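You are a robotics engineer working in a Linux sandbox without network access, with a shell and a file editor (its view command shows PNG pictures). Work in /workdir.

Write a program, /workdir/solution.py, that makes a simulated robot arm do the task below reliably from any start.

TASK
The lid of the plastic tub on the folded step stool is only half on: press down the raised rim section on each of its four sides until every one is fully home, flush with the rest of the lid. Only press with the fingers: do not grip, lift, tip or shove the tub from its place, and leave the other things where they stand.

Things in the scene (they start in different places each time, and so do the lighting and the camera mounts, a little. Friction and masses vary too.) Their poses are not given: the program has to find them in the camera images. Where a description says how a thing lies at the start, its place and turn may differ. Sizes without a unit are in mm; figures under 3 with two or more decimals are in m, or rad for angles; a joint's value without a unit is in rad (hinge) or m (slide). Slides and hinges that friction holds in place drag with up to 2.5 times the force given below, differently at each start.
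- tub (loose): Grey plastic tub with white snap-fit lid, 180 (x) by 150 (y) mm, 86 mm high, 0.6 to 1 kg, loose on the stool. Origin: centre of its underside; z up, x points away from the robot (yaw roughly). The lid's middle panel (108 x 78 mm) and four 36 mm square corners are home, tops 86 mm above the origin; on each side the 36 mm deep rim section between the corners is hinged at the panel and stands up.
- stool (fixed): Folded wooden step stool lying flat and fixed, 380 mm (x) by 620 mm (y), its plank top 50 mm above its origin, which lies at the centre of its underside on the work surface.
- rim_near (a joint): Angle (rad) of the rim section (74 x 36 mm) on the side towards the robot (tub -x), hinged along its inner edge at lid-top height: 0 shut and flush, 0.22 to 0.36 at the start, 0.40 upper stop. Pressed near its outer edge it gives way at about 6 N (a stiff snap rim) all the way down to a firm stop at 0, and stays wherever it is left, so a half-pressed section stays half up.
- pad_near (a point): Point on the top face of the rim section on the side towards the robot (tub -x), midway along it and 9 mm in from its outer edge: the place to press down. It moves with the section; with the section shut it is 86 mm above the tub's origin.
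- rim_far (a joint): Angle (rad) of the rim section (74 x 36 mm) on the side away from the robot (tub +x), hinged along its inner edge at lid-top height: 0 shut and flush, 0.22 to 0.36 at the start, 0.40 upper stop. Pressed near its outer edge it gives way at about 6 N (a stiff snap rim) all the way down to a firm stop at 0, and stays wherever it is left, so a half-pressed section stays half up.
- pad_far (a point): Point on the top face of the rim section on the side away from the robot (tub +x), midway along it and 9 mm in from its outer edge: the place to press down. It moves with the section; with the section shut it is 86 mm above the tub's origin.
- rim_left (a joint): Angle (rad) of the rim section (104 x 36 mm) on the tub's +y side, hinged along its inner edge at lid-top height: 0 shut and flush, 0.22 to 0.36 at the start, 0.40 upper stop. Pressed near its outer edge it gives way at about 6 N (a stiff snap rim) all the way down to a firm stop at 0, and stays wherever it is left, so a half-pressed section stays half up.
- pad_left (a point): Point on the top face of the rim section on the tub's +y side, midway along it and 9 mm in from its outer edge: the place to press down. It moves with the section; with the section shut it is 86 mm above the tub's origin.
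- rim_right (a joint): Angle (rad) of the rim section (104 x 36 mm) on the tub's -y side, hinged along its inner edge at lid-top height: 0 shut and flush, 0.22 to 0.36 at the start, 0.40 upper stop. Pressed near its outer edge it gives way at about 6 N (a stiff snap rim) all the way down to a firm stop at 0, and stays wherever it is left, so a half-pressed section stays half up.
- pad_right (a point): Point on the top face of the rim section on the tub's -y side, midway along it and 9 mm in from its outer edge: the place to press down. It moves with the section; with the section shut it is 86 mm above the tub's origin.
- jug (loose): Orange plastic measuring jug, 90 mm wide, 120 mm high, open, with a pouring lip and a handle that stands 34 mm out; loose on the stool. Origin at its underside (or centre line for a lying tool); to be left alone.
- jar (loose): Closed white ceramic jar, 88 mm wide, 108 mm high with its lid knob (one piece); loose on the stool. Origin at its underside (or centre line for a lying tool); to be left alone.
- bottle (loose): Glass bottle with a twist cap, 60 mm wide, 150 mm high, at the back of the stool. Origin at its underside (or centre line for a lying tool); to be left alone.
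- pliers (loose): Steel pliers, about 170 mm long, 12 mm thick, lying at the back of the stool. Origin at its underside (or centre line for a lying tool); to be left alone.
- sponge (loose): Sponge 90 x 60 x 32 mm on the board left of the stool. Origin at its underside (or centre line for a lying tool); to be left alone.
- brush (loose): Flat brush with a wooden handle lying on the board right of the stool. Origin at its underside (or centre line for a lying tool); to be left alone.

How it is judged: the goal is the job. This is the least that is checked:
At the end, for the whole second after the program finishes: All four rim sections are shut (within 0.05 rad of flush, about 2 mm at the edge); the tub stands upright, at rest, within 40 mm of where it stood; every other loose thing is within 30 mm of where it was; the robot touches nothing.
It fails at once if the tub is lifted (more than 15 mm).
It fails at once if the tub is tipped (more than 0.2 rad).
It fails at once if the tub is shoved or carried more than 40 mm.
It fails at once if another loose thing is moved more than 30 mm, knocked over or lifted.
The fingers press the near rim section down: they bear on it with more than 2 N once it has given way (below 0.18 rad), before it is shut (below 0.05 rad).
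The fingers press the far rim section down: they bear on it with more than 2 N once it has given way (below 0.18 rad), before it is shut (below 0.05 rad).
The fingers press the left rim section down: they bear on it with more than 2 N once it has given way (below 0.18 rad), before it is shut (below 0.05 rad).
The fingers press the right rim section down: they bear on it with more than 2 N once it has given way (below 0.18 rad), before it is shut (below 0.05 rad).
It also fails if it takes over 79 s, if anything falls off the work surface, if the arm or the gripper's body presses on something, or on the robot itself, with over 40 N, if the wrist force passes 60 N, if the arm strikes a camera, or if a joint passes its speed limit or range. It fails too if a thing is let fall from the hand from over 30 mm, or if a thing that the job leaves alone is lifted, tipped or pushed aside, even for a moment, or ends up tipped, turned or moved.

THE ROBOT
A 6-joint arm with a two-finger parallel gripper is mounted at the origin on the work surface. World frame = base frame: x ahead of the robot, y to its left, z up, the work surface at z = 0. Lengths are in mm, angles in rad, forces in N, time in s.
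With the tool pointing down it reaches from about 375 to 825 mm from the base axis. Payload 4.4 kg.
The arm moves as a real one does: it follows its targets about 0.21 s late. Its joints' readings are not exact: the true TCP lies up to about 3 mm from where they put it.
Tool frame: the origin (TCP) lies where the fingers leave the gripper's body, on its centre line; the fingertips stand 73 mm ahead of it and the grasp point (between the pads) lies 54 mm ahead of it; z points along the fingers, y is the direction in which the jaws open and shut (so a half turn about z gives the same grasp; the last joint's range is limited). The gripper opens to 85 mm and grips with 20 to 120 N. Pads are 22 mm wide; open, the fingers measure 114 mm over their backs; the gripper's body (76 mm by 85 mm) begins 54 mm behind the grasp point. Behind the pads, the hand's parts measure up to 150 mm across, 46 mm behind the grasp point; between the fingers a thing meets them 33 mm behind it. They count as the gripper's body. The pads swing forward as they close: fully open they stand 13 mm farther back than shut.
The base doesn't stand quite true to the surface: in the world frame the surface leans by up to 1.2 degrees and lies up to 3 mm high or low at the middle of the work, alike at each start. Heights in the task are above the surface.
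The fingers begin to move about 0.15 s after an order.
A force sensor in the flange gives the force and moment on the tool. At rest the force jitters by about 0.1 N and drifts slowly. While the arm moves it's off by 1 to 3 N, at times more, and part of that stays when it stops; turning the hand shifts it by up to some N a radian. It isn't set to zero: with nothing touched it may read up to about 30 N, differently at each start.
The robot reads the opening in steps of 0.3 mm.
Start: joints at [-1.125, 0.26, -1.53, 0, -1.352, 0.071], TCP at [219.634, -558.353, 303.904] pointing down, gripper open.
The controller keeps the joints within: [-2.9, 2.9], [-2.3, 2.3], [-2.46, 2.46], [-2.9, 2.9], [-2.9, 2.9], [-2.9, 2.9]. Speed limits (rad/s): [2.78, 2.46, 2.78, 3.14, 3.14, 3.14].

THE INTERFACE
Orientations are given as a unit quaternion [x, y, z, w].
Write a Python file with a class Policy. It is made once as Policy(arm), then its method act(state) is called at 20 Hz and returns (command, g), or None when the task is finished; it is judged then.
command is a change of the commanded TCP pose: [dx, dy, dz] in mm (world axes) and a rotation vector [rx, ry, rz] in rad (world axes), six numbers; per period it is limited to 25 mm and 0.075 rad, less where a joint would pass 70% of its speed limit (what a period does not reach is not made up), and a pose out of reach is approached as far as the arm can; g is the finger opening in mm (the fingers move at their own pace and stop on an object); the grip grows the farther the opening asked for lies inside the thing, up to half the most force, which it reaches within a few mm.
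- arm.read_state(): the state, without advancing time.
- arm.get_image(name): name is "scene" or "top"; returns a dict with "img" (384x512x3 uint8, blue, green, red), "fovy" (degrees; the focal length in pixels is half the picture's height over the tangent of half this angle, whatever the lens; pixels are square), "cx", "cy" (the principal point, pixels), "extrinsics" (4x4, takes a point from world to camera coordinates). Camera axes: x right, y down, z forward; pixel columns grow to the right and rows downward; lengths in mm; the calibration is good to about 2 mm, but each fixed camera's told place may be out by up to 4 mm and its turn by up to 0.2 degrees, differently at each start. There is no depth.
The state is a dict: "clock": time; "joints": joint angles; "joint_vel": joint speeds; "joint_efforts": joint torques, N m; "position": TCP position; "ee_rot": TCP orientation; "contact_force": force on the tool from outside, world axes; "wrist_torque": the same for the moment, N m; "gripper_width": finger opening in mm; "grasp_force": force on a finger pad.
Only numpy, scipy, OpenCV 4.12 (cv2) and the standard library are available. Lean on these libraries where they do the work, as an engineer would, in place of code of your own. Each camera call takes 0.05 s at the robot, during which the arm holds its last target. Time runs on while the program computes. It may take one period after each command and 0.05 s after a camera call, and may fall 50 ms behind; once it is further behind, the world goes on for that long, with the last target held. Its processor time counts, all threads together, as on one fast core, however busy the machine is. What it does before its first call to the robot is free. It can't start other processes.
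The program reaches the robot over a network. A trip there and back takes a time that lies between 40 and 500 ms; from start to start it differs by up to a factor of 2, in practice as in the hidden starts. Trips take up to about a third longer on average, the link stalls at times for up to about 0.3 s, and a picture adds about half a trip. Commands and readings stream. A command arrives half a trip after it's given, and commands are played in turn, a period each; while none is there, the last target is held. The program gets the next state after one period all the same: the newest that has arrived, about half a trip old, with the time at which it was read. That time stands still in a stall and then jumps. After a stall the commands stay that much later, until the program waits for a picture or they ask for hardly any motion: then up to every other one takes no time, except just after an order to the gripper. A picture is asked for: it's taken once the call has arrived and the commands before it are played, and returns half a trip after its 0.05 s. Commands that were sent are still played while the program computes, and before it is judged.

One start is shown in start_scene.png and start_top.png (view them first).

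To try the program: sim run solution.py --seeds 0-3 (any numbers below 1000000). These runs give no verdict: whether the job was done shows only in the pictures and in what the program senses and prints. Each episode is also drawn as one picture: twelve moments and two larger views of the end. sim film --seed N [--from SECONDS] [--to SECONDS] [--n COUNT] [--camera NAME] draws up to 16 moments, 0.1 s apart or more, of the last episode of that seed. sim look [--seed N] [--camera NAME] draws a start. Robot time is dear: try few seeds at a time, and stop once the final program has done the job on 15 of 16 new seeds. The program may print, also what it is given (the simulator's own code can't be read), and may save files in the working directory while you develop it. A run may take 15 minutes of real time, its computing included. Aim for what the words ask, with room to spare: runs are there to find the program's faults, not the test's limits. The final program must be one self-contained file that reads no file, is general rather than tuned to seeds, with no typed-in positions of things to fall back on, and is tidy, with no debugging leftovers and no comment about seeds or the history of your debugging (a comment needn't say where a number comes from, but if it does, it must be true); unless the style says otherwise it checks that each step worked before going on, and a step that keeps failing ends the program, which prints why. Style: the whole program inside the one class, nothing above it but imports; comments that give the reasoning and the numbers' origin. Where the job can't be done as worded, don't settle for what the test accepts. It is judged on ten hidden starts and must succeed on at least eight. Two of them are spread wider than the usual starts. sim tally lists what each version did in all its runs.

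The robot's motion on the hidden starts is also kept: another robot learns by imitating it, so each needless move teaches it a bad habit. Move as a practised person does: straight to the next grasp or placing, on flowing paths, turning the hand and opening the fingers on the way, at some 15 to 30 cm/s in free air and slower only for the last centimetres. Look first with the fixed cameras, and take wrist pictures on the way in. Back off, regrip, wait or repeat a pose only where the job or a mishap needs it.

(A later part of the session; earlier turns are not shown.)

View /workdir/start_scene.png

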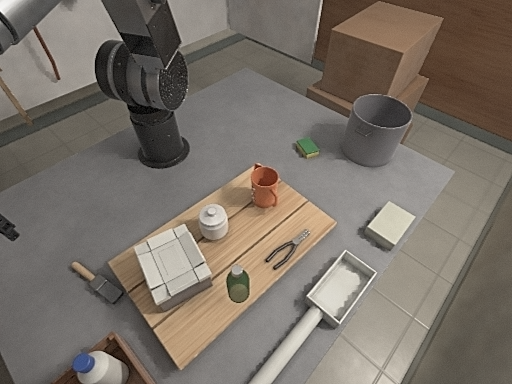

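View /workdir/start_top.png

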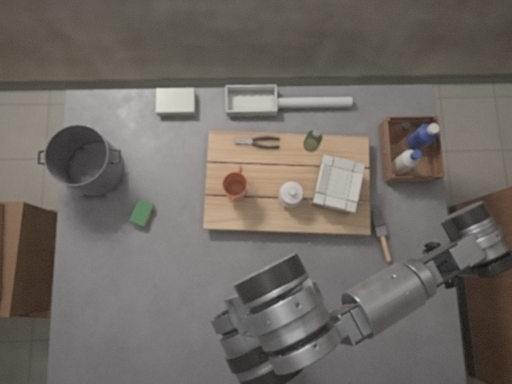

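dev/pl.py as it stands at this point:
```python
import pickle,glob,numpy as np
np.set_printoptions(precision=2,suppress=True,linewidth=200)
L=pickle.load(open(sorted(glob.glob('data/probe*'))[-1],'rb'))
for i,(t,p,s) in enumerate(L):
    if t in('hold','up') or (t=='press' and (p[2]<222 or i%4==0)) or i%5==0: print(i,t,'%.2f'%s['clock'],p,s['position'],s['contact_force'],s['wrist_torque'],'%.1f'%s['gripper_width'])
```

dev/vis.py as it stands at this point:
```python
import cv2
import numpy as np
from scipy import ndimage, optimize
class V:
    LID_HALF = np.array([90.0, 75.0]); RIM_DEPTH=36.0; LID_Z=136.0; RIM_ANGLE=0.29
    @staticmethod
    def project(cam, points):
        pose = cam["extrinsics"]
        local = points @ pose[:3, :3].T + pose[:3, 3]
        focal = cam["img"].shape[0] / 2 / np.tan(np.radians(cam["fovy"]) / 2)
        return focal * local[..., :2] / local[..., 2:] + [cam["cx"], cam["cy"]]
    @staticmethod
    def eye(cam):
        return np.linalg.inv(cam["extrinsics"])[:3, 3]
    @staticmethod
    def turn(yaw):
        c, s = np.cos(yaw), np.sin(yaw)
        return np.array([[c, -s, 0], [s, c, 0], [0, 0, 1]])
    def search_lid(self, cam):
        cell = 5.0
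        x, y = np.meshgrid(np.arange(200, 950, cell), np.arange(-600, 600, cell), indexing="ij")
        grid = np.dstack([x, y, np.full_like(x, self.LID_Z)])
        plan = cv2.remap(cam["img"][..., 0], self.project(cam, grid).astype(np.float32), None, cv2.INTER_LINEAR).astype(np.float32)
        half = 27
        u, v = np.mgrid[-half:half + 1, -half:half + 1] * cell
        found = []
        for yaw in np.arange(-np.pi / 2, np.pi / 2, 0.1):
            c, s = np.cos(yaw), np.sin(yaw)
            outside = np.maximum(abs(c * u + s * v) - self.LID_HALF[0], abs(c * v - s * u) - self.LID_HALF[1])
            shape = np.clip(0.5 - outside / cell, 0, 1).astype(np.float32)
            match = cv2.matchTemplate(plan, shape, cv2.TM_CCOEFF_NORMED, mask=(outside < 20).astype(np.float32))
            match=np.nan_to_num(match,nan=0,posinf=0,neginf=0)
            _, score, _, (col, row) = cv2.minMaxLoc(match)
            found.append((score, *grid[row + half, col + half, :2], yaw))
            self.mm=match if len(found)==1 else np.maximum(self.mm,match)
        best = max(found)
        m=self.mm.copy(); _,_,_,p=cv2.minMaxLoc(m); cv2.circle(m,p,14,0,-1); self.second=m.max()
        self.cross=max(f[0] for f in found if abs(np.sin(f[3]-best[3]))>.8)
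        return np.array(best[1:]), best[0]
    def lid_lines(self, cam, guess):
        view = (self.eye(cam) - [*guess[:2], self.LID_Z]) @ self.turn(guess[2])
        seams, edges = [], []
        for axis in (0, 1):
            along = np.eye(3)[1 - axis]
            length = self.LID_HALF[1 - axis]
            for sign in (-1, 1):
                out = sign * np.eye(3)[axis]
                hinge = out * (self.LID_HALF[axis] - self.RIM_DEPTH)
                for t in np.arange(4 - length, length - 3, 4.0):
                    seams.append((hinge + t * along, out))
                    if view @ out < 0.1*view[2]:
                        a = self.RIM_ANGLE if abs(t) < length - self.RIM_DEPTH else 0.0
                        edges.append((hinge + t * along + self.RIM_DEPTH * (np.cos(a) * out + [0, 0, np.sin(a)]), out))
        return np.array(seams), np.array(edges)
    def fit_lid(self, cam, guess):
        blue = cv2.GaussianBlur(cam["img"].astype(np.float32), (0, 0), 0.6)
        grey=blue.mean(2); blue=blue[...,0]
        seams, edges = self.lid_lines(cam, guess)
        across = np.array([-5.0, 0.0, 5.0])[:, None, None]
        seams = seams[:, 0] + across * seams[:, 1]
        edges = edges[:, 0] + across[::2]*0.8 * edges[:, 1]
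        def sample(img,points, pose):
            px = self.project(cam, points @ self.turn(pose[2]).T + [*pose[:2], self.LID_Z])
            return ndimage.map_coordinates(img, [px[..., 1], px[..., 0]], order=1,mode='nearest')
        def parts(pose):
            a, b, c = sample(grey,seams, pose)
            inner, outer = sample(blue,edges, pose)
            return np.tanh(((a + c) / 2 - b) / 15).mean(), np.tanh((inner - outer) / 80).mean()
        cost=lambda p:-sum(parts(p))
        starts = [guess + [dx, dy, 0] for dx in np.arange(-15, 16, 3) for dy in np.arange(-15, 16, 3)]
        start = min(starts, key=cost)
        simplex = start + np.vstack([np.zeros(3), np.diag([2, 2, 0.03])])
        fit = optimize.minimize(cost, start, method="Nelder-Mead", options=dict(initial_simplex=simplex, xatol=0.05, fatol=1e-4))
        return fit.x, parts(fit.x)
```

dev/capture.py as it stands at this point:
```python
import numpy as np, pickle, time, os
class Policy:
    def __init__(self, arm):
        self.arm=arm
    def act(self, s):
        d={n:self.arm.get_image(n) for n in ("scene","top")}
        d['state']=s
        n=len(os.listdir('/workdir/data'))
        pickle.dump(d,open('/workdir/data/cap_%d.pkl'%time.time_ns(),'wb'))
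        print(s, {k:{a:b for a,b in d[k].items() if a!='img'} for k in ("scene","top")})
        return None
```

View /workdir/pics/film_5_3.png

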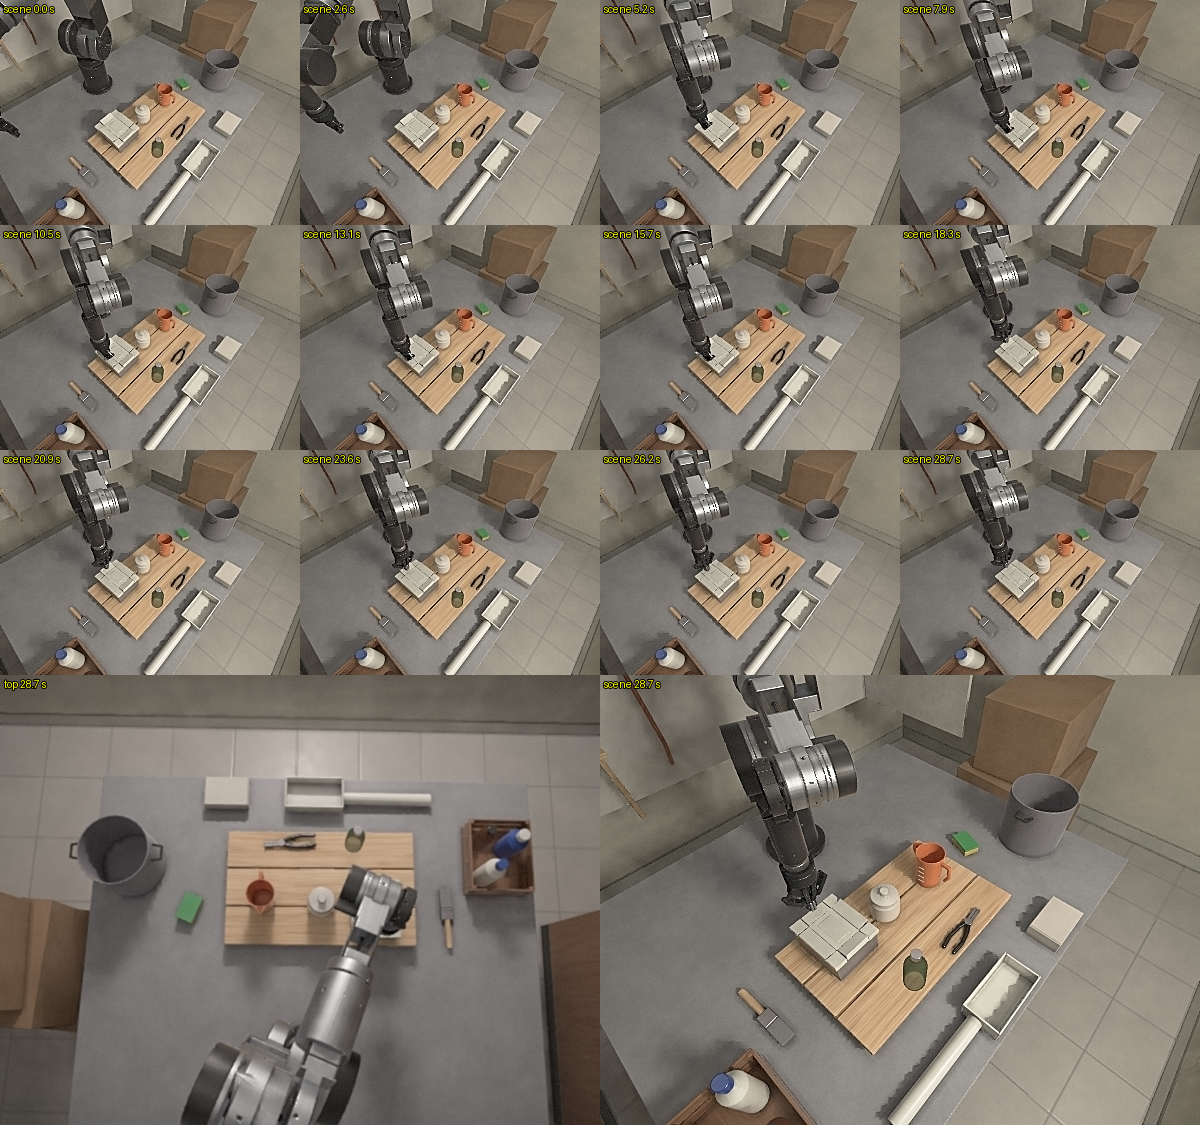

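```bash
cd /workdir; cat > dev/pl.py <<'E'
import pickle,glob,numpy as np
from scipy.optimize import least_squares
np.set_printoptions(precision=2,suppress=True,linewidth=200)
L=pickle.load(open(sorted(glob.glob('data/probe*'))[-1],'rb'))
for i,(t,p,s) in enumerate(L):
    if 255<i<365 and i%3==0: print(i,t,'%.2f'%s['clock'],p,s['position'],s['contact_force'])
Q=np.array([s['joints'] for _,_,s in L]);P=np.array([s['position'] for _,_,s in L])
print(Q[[0,100,300,480]])
r=np.hypot(P[:,0],P[:,1]);az=np.arctan2(P[:,1],P[:,0]);print('lat',(r*np.sin(az-Q[:,0]))[::60])
def B(Q):
    a=Q[:,1];b=a-Q[:,2];c=b-Q[:,4];o=0*a
    return np.vstack([np.c_[o+1,o,np.sin(a),np.sin(b),np.cos(b),np.sin(c)],np.c_[o,o+1,np.cos(a),np.cos(b),-np.sin(b),np.cos(c)]])
A=B(Q);y=np.r_[r*np.cos(az-Q[:,0]),P[:,2]]
k=np.linalg.lstsq(A,y,rcond=None)[0];print(k,np.std(A@k-y))
for z in(200,230,280):
  for tilt in (0,.05,.1,.15):
    f=lambda q:B(np.array([[0,q[0],-2.46,0,q[0]+2.46-np.pi-tilt,0]]))@k
    q=least_squares(lambda q:f(q)[1]-z,[0.]).x;print(z,tilt,q,f(q))
E
python3 dev/pl.py
```

```text
258 press 13.73 [ 468.93 -256.12  200.8 ] [ 469.53 -256.71  204.55] [ 2.29 -5.37  9.09]
261 press 13.90 [ 468.93 -256.12  200.2 ] [ 469.52 -256.72  203.9 ] [ 2.21 -5.07  8.98]
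264 press 14.04 [ 468.93 -256.12  199.6 ] [ 469.55 -256.73  203.36] [ 2.3  -4.8   9.39]
267 press 14.22 [ 468.93 -256.12  199.  ] [ 469.55 -256.74  202.79] [ 0.82 -3.86 16.57]
270 press 14.35 [ 468.93 -256.12  198.4 ] [ 469.62 -256.76  202.69] [-0.76 -2.76 22.09]
273 hold 14.51 [ 468.93 -256.12  198.4 ] [ 469.67 -256.78  202.53] [-3.43  0.1  28.99]
276 hold 14.66 [ 468.93 -256.12  198.4 ] [ 469.74 -256.82  202.39] [-6.24  1.91 36.81]
279 hold 14.82 [ 468.93 -256.12  198.4 ] [ 469.8  -256.84  202.2 ] [-8.85  3.69 44.16]
282 hold 14.97 [ 468.93 -256.12  198.4 ] [ 469.84 -256.85  202.16] [-10.11   4.8   48.41]
285 hold 15.12 [ 468.93 -256.12  198.4 ] [ 469.85 -256.84  202.15] [-10.35   4.82  48.46]
288 up 15.27 [ 468.93 -256.12  200.81] [ 469.85 -256.88  202.17] [-10.53   4.93  48.67]
291 up 15.39 [ 468.93 -256.12  210.66] [ 469.84 -256.86  202.15] [-10.49   5.06  48.68]
294 up 15.54 [ 468.93 -256.12  222.55] [ 469.85 -256.86  202.16] [-10.36   4.88  48.58]
297 up 15.69 [ 468.93 -256.12  230.36] [ 469.86 -256.85  202.16] [-10.58   5.1   48.62]
300 move 15.87 [ 468.09 -255.49  230.98] [ 469.39 -256.66  202.49] [ 8.83 -9.71 20.28]
303 move 16.01 [ 464.04 -252.44  230.87] [ 464.84 -254.59  206.08] [ 3.62 -0.54 -1.42]
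306 move 16.14 [ 457.28 -247.37  230.69] [ 466.16 -255.19  218.16] [ 2.61 -0.44 -0.13]
309 move 16.30 [ 448.56 -240.81  230.45] [ 469.62 -256.71  230.84] [ 4.05 -0.69  1.  ]
312 move 16.47 [ 438.61 -233.34  230.19] [ 469.86 -256.03  234.87] [ 3.6  -0.56 -0.44]
315 move 16.60 [ 428.17 -225.49  229.91] [ 466.18 -252.91  235.2 ] [ 3.28  0.03 -0.06]
318 move 16.75 [ 417.97 -217.83  229.63] [ 457.61 -246.86  234.48] [ 4.11 -1.06 -0.29]
321 move 16.90 [ 408.76 -210.91  229.39] [ 448.02 -239.84  234.77] [ 3.37  1.05 -0.1 ]
324 move 17.07 [ 401.27 -205.27  229.18] [ 436.42 -231.09  234.83] [3.19 0.43 0.48]
327 move 17.20 [ 396.23 -201.49  229.05] [ 427.02 -223.95  234.66] [ 3.93  0.7  -0.12]
330 move 17.37 [ 394.39 -200.11  229.  ] [ 416.12 -215.83  234.6 ] [ 3.18 -0.77 -0.57]
333 wait 17.52 [ 394.39 -200.11  229.  ] [ 407.84 -209.61  234.58] [ 2.73  0.68 -1.05]
336 wait 17.66 [ 394.39 -200.11  229.  ] [ 401.93 -205.18  234.59] [ 3.03 -0.96  0.01]
339 wait 17.80 [ 394.39 -200.11  229.  ] [ 398.41 -202.52  234.64] [2.76 0.17 0.79]
342 wait 17.96 [ 394.39 -200.11  229.  ] [ 396.63 -201.39  233.31] [ 2.5  -0.27  0.64]
345 wait 18.11 [ 394.39 -200.11  229.  ] [ 395.07 -200.77  231.02] [ 2.26 -0.7   0.24]
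348 press 18.26 [ 394.39 -200.11  228.6 ] [ 394.69 -200.25  230.11] [ 3.09 -0.53  0.58]
351 press 18.39 [ 394.39 -200.11  228.  ] [ 394.66 -200.25  229.93] [ 3.23 -0.98  0.75]
354 press 18.56 [ 394.39 -200.11  227.4 ] [ 394.53 -200.2   229.69] [ 3.24 -0.56  0.31]
357 press 18.72 [ 394.39 -200.11  226.8 ] [ 394.55 -200.2   229.53] [ 2.95 -0.42  0.57]
360 press 18.84 [ 394.39 -200.11  226.2 ] [ 394.58 -200.21  229.3 ] [2.87 0.02 0.46]
363 press 18.99 [ 394.39 -200.11  225.6 ] [ 394.62 -200.24  228.97] [ 3.12 -0.15  0.42]
[[-1.12  0.26 -1.53  0.   -1.35  0.07]
 [-0.42  0.14 -1.79 -0.   -1.21  1.12]
 [-0.42  0.18 -1.83 -0.   -1.13  1.13]
 [-0.37 -0.06 -2.08 -0.   -1.12 -0.4 ]]
lat [-42.68 -42.67 -43.05 -43.05 -43.07 -43.09 -42.35 -42.73 -42.75]
[  0.17 345.69 375.96 513.92  -0.13 293.55] 0.03633590581074787
200 0 [-0.54] [289.26 200.  ]
200 0.05 [-0.54] [274.78 200.  ]
200 0.1 [-0.54] [260.7 200. ]
200 0.15 [-0.53] [247.06 200.  ]
230 0 [-0.65] [271.84 230.  ]
230 0.05 [-0.65] [257.41 230.  ]
230 0.1 [-0.65] [243.49 230.  ]
230 0.15 [-0.64] [230.1 230. ]
280 0 [-0.85] [231.51 280.  ]
280 0.05 [-0.85] [217.2 280. ]
280 0.1 [-0.84] [203.64 280.  ]
280 0.15 [-0.83] [190.84 280.  ]
```

```bash
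cd /workdir; cat > solution.py <<'E'
from collections import deque

import cv2
import numpy as np
from scipy import interpolate, ndimage, optimize
from scipy.spatial.transform import Rotation


class Policy:
    """Presses the four raised rim sections of the tub's lid home with the shut fingertips.

    The lid is located once with the two fixed cameras. Its height is then felt: a section
    counts as home when the force has risen past anything its snap can hold, after a travel
    and at a height that fit the lid. Lengths are in mm, forces in N; heights are those of
    the fingertips. The steps are generators that yield one command per period.
    """

    class Failure(Exception):
        """A step could not be done; the text says why."""

    PERIOD = 0.05
    TIP = np.array([0.0, 0.0, 73.0])    # the TCP stands this far above the shut fingertips

    # The lid, from the task's description.
    LID_HALF = np.array([90.0, 75.0])
    LID_Z = 50.0 + 86.0                 # stool + tub
    RIM_DEPTH = 36.0
    RIM_ANGLE = 0.29                    # middle of the starting range
    RIM_RISE = 13.0                     # outer edge at most 36 sin(0.36) above the lid
    LEAN = np.tan(np.radians(1.2))
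    LID_Z_DOUBT = 13.0                  # surface 3 + lean over 330 mm 7 + TCP 3
    # Name, tub axis and sign of each section, beginning on the side the arm comes from.
    # Opposite sections follow one another, so that the hand turns only once.
    SECTIONS = (("right", 1, -1), ("left", 1, 1), ("far", 0, 1), ("near", 0, -1))

    # The 22 mm wide tips lie across the section. Centred 15 mm in from its edge they cover
    # the pad point and bear on the slope 32 mm from the hinge; 8 mm of camera error
    # inwards still leaves a lever of 24 mm.
    INSET = 15.0
    MIN_TRAVEL = 5.0                    # just under 24 sin(0.22)
    TOUCH_FORCE = 2.5                   # the weakest snap holds 6 * 27 / 36 = 4.5
    HOME_FORCE = 22.0                   # the strongest holds 2.5 * 6 * 27 / 24 = 17
    PEAK_FORCE = 36.0                   # planned worst case, well under the wrist's 60

    # Measured by pressing on the shut lid: the arm yields reach^2 / 4.6e6 mm per N, the
    # fingers and tub 0.02 mm per N, and a descending arm rests 0.7 mm above its command.
    ARM_STIFFNESS = 4.6e6
    CONTACT_GIVE = 0.02
    STICTION = 0.7

    TRAVEL_SPEED = 280.0                # peak, mm/s
    TURN_SPEED = 1.45                   # peak, rad/s; the interface allows 1.5
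    DESCENT_SPEED = 50.0
    CREEP_SPEED = 4.0
    CRUISE_Z = 50.0 + 150.0 + 20.0      # over the bottle, the tallest thing on the stool
    HOVER = RIM_RISE + 8.0              # the moving arm was seen to stray 5 mm in height

    def __init__(self, arm):
        self.arm = arm
        self.state = None
        self.forces = deque(maxlen=7)
        self.target = None              # commanded fingertip position
        self.heading = None             # commanded direction of the tool's x axis
        self.rotation = None            # commanded tool orientation
        self.job = self.run()

    def act(self, state):
        self.state = state
        self.forces.append(state["contact_force"][2])
        return next(self.job, None)

    # ------------------------------------------------------------------ the job

    def run(self):
        self.target = self.tips()
        self.rotation = Rotation.from_quat(self.state["ee_rot"])
        self.heading = self.rotation.as_euler("xyz")[2]
        try:
            centre, yaw = self.locate_lid()
            homes = []
            for name, axis, sign in self.SECTIONS:
                outward = sign * self.turn(yaw)[:2, axis]
                spot = centre + (self.LID_HALF[axis] - self.INSET) * outward
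                homes.append((yield from self.shut_section(name, spot, outward, homes)))
            print("All four sections are home.")
        except self.Failure as failure:
            print(f"Stopped: {failure}.")
        yield from self.withdraw()

    def shut_section(self, name, spot, outward, homes):
        """Press one section home; returns the point where the fingertips met its stop."""
        # Sections already shut tell the lid's height here, but for the lean and 0.7 mm of slack.
        bounds = [(self.LID_Z, self.LID_Z_DOUBT)]
        bounds += [(h[2], self.LEAN * np.linalg.norm(h[:2] - spot) + 0.7) for h in homes]
        highest = min(z + doubt for z, doubt in bounds)
        lowest = max(z - doubt for z, doubt in bounds)
        heading = self.heading_for(spot, outward)
        hover = highest + self.HOVER
        yield from self.glide([*spot, hover], heading, hover if homes else self.CRUISE_Z)
        touch, stop = yield from self.press(highest, lowest, self.MIN_TRAVEL)
        if stop is not None and (stop > highest + 0.5 or touch - stop < self.MIN_TRAVEL - 1.5):
            # It stopped short, most likely for want of lever: press again nearer the edge.
            print(f"The {name} section stopped short; pressing again nearer its edge.")
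            yield from self.glide([*(spot + 6.0 * outward), hover], heading, hover)
            first_touch = touch
            touch, stop = yield from self.press(highest, lowest, 0.0)
            if stop is not None:
                touch = max(touch, first_touch)
                if stop > highest + 0.5 or touch - stop < self.MIN_TRAVEL - 1.5:
                    raise self.Failure(f"the {name} section would not go down in two presses")
        if stop is None:
            raise self.Failure(f"no firm stop was felt under the {name} section")
        print(f"The {name} section went down {touch - stop:.1f} mm to its stop at z = {stop:.1f}.")
        return np.array([*self.target[:2], stop])

    def press(self, highest, lowest, travel):
        """Descend on to a stop that lies between two heights and at least `travel` below the
        first touch. Returns the heights of the touch and of the stop, None where not felt.

        A command shows in the readings up to 1 s later and the stop is as stiff as 20 N/mm,
        so watching the force is not enough. Instead the command never goes deeper than
        would give PEAK_FORCE were the stop as high as the readings still allow. This is
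        quick while the stop is surely far, and safe whatever the link's delay.
        """
        arm_give = (self.target[:2] @ self.target[:2]) / self.ARM_STIFFNESS
        free_above = highest + self.RIM_RISE
        zero = np.median(self.forces)
        touch = None
        extra = 0.0
        began = progress_time = self.state["clock"]
        progress_z = np.inf
        while self.state["clock"] - began < 15.0:
            tips, clock = self.tips(), self.state["clock"]
            force = 0.0
            if tips[2] > free_above or np.linalg.norm(tips[:2] - self.target[:2]) > 10.0:
                # Still in free air: the sensor's zero moves with each turn and move.
                zero = np.median(self.forces)
            else:
                force = self.forces[-1] - zero
                if touch is None and force > self.TOUCH_FORCE:
                    touch = tips[2]
                if force > self.HOME_FORCE:
                    return touch, tips[2] + (force - self.HOME_FORCE) * self.CONTACT_GIVE
                if tips[2] < lowest - 3.0:
                    break
                highest = min(highest, tips[2] - (travel if touch is None else 0.0))
                # Should the arm be softer than reckoned and come to rest, lean on a little.
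                if tips[2] < progress_z - 0.15:
                    progress_z, progress_time = tips[2], clock
                elif clock - progress_time > 1.2:
                    extra, progress_time = extra + 0.4, clock
            lead = (self.STICTION + self.PEAK_FORCE * arm_give + extra
                    + (self.PEAK_FORCE - max(force, 10.0)) * self.CONTACT_GIVE)
            room = max(self.target[2] - (highest - lead), 0.0)
            speed = np.clip(room / 0.2, self.CREEP_SPEED, self.DESCENT_SPEED)
            yield self.command(self.target - [0, 0, min(room, speed * self.PERIOD)], self.heading)
        return touch, None

    def withdraw(self):
        """Lift clear of the lid, and see in the readings that the fingers have left it."""
        start = self.target
        clear = self.LID_Z + self.LID_Z_DOUBT + self.HOVER
        if start[2] >= clear:
            return
        for share in self.ease(np.linspace(0, 1, 13)[1:]):
            yield self.command(start + [0, 0, share * (clear + 10.0 - start[2])], self.heading)
        for _ in range(40):
            if self.tips()[2] > start[2] + 10.0:
                return
            yield self.command(self.target, self.heading)
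        print("The hand was not seen to leave the lid.")

    # ------------------------------------------------------------------ motion

    def tips(self):
        return np.asarray(self.state["position"]) - self.TIP

    def command(self, target, heading):
        """One period's step to a fingertip position, pointing down with the fingers shut."""
        rotation = Rotation.from_euler("xz", [np.pi, heading])
        step = np.r_[target - self.target, (rotation * self.rotation.inv()).as_rotvec()]
        self.target, self.heading, self.rotation = np.array(target), heading, rotation
        return step, 0.0

    def heading_for(self, spot, outward):
        """The nearest heading that lays the jaws' axis along the section's edge.

        The hand is wide only along that axis, so it then stays over the lid, clear of the
        jug, jar and bottle, which are taller than the tub and may stand right beside it.
        """
        options = np.arctan2(outward[1], outward[0]) + np.pi * np.arange(-2, 3)
        # Pointing down, joint 6 is about the spot's bearing less the heading; its range is 2.9.
        options = options[abs(np.arctan2(spot[1], spot[0]) - options) < 2.5]
        return options[np.argmin(abs(options - self.heading))]

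    def glide(self, goal, heading, cruise):
        """One arch to `goal`: up to the height `cruise`, across while turning, and down.

        It ends at DESCENT_SPEED, so that the press follows without a halt. The way across
        is a sweep about the base, which keeps the hand from cutting inside its reach.
        """
        start, start_heading = self.target, self.heading
        polar = np.array([[np.hypot(*p[:2]), np.arctan2(p[1], p[0])] for p in (start, goal)])
        radial, swing = polar[1] - polar[0]
        length = np.hypot(radial, swing * polar[:, 0].mean())
        # The eased profile peaks at 1.5 times its mean speed; 0.8 s keeps short hops gentle.
        across = max(1.5 * length / self.TRAVEL_SPEED,
                     1.5 * abs(heading - start_heading) / self.TURN_SPEED, 0.8)
        # Coming off the lid, the tips rise for a moment first so as not to drag the tub.
        wait = 0.2 if start[2] < cruise - 10.0 else 0.0
        # The descent begins once the last tenth or so of the time across is left.
        turn_down = wait + 0.88 * across
        top = max(cruise, goal[2] + 4.0)
        total = turn_down + max(0.15, (top - goal[2]) / 90.0)
        height = interpolate.CubicHermiteSpline(
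            [0.0, 0.5 if wait else 0.6 * across, turn_down, total],
            [start[2], top, top, goal[2]], [0.0, 0.0, 0.0, -self.DESCENT_SPEED])
        total = max(total, wait + across)
        for t in np.linspace(0, total, int(np.ceil(total / self.PERIOD)) + 1)[1:]:
            share = self.ease((t - wait) / across)
            reach, bearing = polar[0] + share * (polar[1] - polar[0])
            z = height(min(t, height.x[-1]))
            yield self.command([reach * np.cos(bearing), reach * np.sin(bearing), z],
                               start_heading + share * (heading - start_heading))

    @staticmethod
    def ease(t):
        t = np.clip(t, 0.0, 1.0)
        return t * t * (3 - 2 * t)

    # ------------------------------------------------------------------ seeing

    def locate_lid(self):
        """The lid's centre (x, y) and yaw, from both cameras."""
        for _ in range(3):
            top = self.arm.get_image("top")
            guess, match = self.search_lid(top)
            pose, seams = self.fit_lid(top, guess, 6.0)
            # In trial pictures the lid matched above 0.8 with seams above 0.3; nothing else
            # matched above 0.7.
            if match > 0.6 and seams > 0.2:
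                break
        else:
            raise self.Failure("the tub's lid was not found in three pictures")
        views = [(top, pose)]
        scene = self.arm.get_image("scene")
        pose, seams = self.fit_lid(scene, pose, 21.0)
        if seams > 0.25:
            views.append((scene, pose))
        else:
            print("The scene camera does not show the lid clearly; going by the top camera.")
        # Each view took the lid to lie at LID_Z, and is shifted along its line of sight if
        # it does not. Solve for x, y and the height's error; the last row keeps that error
        # small, it being about as uncertain (4 mm) as each camera's calibration.
        rows, seen = [], []
        for cam, pose in views:
            sight = [*pose[:2], self.LID_Z] - self.eye(cam)
            rows += [[1, 0, -sight[0] / sight[2]], [0, 1, -sight[1] / sight[2]]]
            seen += list(pose[:2])
        centre = np.linalg.lstsq(rows + [[0, 0, 1]], seen + [0], rcond=None)[0][:2]
        yaw = np.mean([pose[2] for _, pose in views])
        print(f"Lid at x = {centre[0]:.0f}, y = {centre[1]:.0f}, yaw = {yaw:.2f}.")
        return centre, yaw

    def search_lid(self, cam):
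        """Rough pose (x, y, yaw) of the best bright, lid-sized rectangle, and its correlation.

        The picture is laid out as a plan at the lid's height, over all the arm reaches ahead.
        Its blue channel sets the white lid off best against the wood.
        """
        cell, half = 5.0, 27
        x, y = np.mgrid[200:950:cell, -600:600:cell]
        grid = np.dstack([x, y, np.full_like(x, self.LID_Z)])
        pixels = self.project(cam, grid).astype(np.float32)
        plan = cv2.remap(cam["img"][..., 0].astype(np.float32), pixels, None, cv2.INTER_LINEAR)
        offsets = np.dstack(np.mgrid[-half:half + 1, -half:half + 1]) * cell
        found = []
        for yaw in np.arange(-np.pi / 2, np.pi / 2, 0.1):
            outside = (abs(offsets @ self.turn(yaw)[:2, :2]) - self.LID_HALF).max(axis=2)
            shape = np.clip(0.5 - outside / cell, 0, 1).astype(np.float32)
            with_border = (outside < 20).astype(np.float32)
            match = cv2.matchTemplate(plan, shape, cv2.TM_CCOEFF_NORMED, mask=with_border)
            _, score, _, (col, row) = cv2.minMaxLoc(np.nan_to_num(match, posinf=0, neginf=0))
            found.append((score, *grid[row + half, col + half, :2], yaw))
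        score, *pose = max(found)
        return np.array(pose), score

    def fit_lid(self, cam, guess, span):
        """Fit the lid's dark seams and its outline within `span` of a guessed pose.

        Returns the pose (x, y, yaw) and how clear the seams are there (0 to 1).
        """
        picture = cv2.GaussianBlur(cam["img"].astype(np.float32), (0, 0), 0.6)
        grey, blue = picture.mean(axis=2), picture[..., 0]
        seams, edges = self.lid_lines(cam, guess)
        # Samples lie across each line, a pixel or two apart.
        seams = seams[:, 0] + np.array([-5.0, 0.0, 5.0])[:, None, None] * seams[:, 1]
        edges = edges[:, 0] + np.array([-4.0, 4.0])[:, None, None] * edges[:, 1]

        def sample(image, points, pose):
            px = self.project(cam, points @ self.turn(pose[2]).T + [*pose[:2], self.LID_Z])
            return ndimage.map_coordinates(image, [px[..., 1], px[..., 0]], order=1, mode="nearest")

        def clarity(pose):
            # tanh caps what one strong shadow or neighbour can add.
            before, seam, after = sample(grey, seams, pose)
            inner, outer = sample(blue, edges, pose)
            return (np.tanh(((before + after) / 2 - seam) / 15).mean(),
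                    np.tanh((inner - outer) / 80).mean())

        def cost(pose):
            return -sum(clarity(pose))

        shifts = np.arange(-span, span + 1, 3.0)
        start = min((guess + [dx, dy, 0] for dx in shifts for dy in shifts), key=cost)
        simplex = start + np.vstack([np.zeros(3), np.diag([2.0, 2.0, 0.03])])
        fit = optimize.minimize(cost, start, method="Nelder-Mead",
                                options={"initial_simplex": simplex, "xatol": 0.05})
        return fit.x, clarity(fit.x)[0]

    def lid_lines(self, cam, pose):
        """Points on the four seams and on the outline, each with its outward normal, in the
        lid's frame. Sides that face the camera give no outline: their white skirt hides it.
        """
        view = (self.eye(cam) - [*pose[:2], self.LID_Z]) @ self.turn(pose[2])
        seams, edges = [], []
        for _, axis, sign in self.SECTIONS:
            out, along = sign * np.eye(3)[axis], np.eye(3)[1 - axis]
            length = self.LID_HALF[1 - axis]
            for t in np.arange(4 - length, length - 3, 4.0):
                point = (self.LID_HALF[axis] - self.RIM_DEPTH) * out + t * along
                seams.append((point, out))
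                if view @ out < 0.1 * view[2]:
                    angle = self.RIM_ANGLE if abs(t) < length - self.RIM_DEPTH else 0.0
                    slope = np.cos(angle) * out + [0, 0, np.sin(angle)]
                    edges.append((point + self.RIM_DEPTH * slope, out))
        return np.array(seams), np.array(edges)

    @staticmethod
    def project(cam, points):
        local = points @ cam["extrinsics"][:3, :3].T + cam["extrinsics"][:3, 3]
        focal = cam["img"].shape[0] / 2 / np.tan(np.radians(cam["fovy"]) / 2)
        return focal * local[..., :2] / local[..., 2:] + [cam["cx"], cam["cy"]]

    @staticmethod
    def eye(cam):
        return np.linalg.inv(cam["extrinsics"])[:3, 3]

    @staticmethod
    def turn(yaw):
        c, s = np.cos(yaw), np.sin(yaw)
        return np.array([[c, -s, 0], [s, c, 0], [0, 0, 1]])
E
cat > dev/wrap.sh <<'E'
(sed 's/^class Policy:/class Base:/' solution.py; cat <<'X'

import pickle,time
class Policy(Base):
    log=None
    def act(s,st):
        if s.log is None: s.log=[]
        out=Base.act(s,st)
        s.log.append((s.target.copy(),s.heading,st))
        if out is None:
            n=time.time_ns();print('log',n)
            pickle.dump((s.log,s.arm.get_image('scene'),s.arm.get_image('top')),open('/workdir/data/run_%d.pkl'%n,'wb'))
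        return out
X
) > dev/logged.py
E
cat > dev/plot.py <<'E'
import pickle,glob,sys,numpy as np,cv2
ims=[]
for f in sorted(glob.glob('data/run_*'))[-int(sys.argv[1]):]:
    L=pickle.load(open(f,'rb'))[0]
    C=np.array([l[0] for l in L]);P=np.array([l[2]['position'] for l in L])-[0,0,73];F=np.array([l[2]['contact_force'] for l in L]);F-=F[0]
    im=np.full((480,1800,3),255,np.uint8);x=np.arange(len(L))*4
    for v in range(0,480,40): cv2.line(im,(0,v),(1800,v),(225,225,225))
    for v in range(0,1800,80): cv2.line(im,(v,0),(v,480),(225,225,225))
    def pl(y,c): cv2.polylines(im,[np.c_[x,np.clip(y,-5,490)].astype(np.int32)],False,c,1,cv2.LINE_AA)
    pl(440-(C[:,2]-120)*8,(255,0,0));pl(440-(P[:,2]-120)*8,(0,150,0));pl(440-F[:,2]*4,(0,0,255));pl(440-np.hypot(F[:,0],F[:,1])*4,(200,0,200))
    pl(440-np.r_[0,np.linalg.norm(np.diff(P[:,:2],axis=0),axis=1)*20],(150,150,150))
    cv2.putText(im,f+' z 5mm/div from 120, F 10N/div, 1s/div',(10,20),0,.5,(0,0,0));ims.append(im)
cv2.imwrite('dev/m.png',np.vstack(ims))
E
sh dev/wrap.sh; sim run dev/logged.py --seeds 1-2; python3 dev/plot.py 2
```

View /workdir/dev/m.png

```text
seed 1: ran (29.22 s, 0.13 s of it while the program computed)
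  peaks (forces smoothed over 0.04 s; joint_speed as a share of its limit): {'wrist_N': 44.43, 'joint_speed': 0.46}
  printed:
    Lid at x = 518, y = -16, yaw = 0.32.
    The right section went down 8.9 mm to its stop at z = 130.8.
    The left section went down 5.1 mm to its stop at z = 130.6.
    The far section went down 10.2 mm to its stop at z = 131.5.
    The near section went down 8.3 mm to its stop at z = 129.9.
    All four sections are home.
    log 1799213409519553851
seed 2: ran (26.92 s, 0.13 s of it while the program computed)
  peaks (forces smoothed over 0.04 s; joint_speed as a share of its limit): {'wrist_N': 43.05, 'joint_speed': 0.49}
  printed:
    Lid at x = 511, y = 194, yaw = -0.26.
    The right section went down 8.8 mm to its stop at z = 130.6.
    The left section went down 6.5 mm to its stop at z = 130.9.
    The far section went down 9.8 mm to its stop at z = 131.5.
    The near section went down 6.9 mm to its stop at z = 130.3.
    All four sections are home.
    log 1799213406648456862
seed 1 drawn, picture: /workdir/pics/film_7_1.png
seed 2 drawn, picture: /workdir/pics/film_7_2.png
2 run
```

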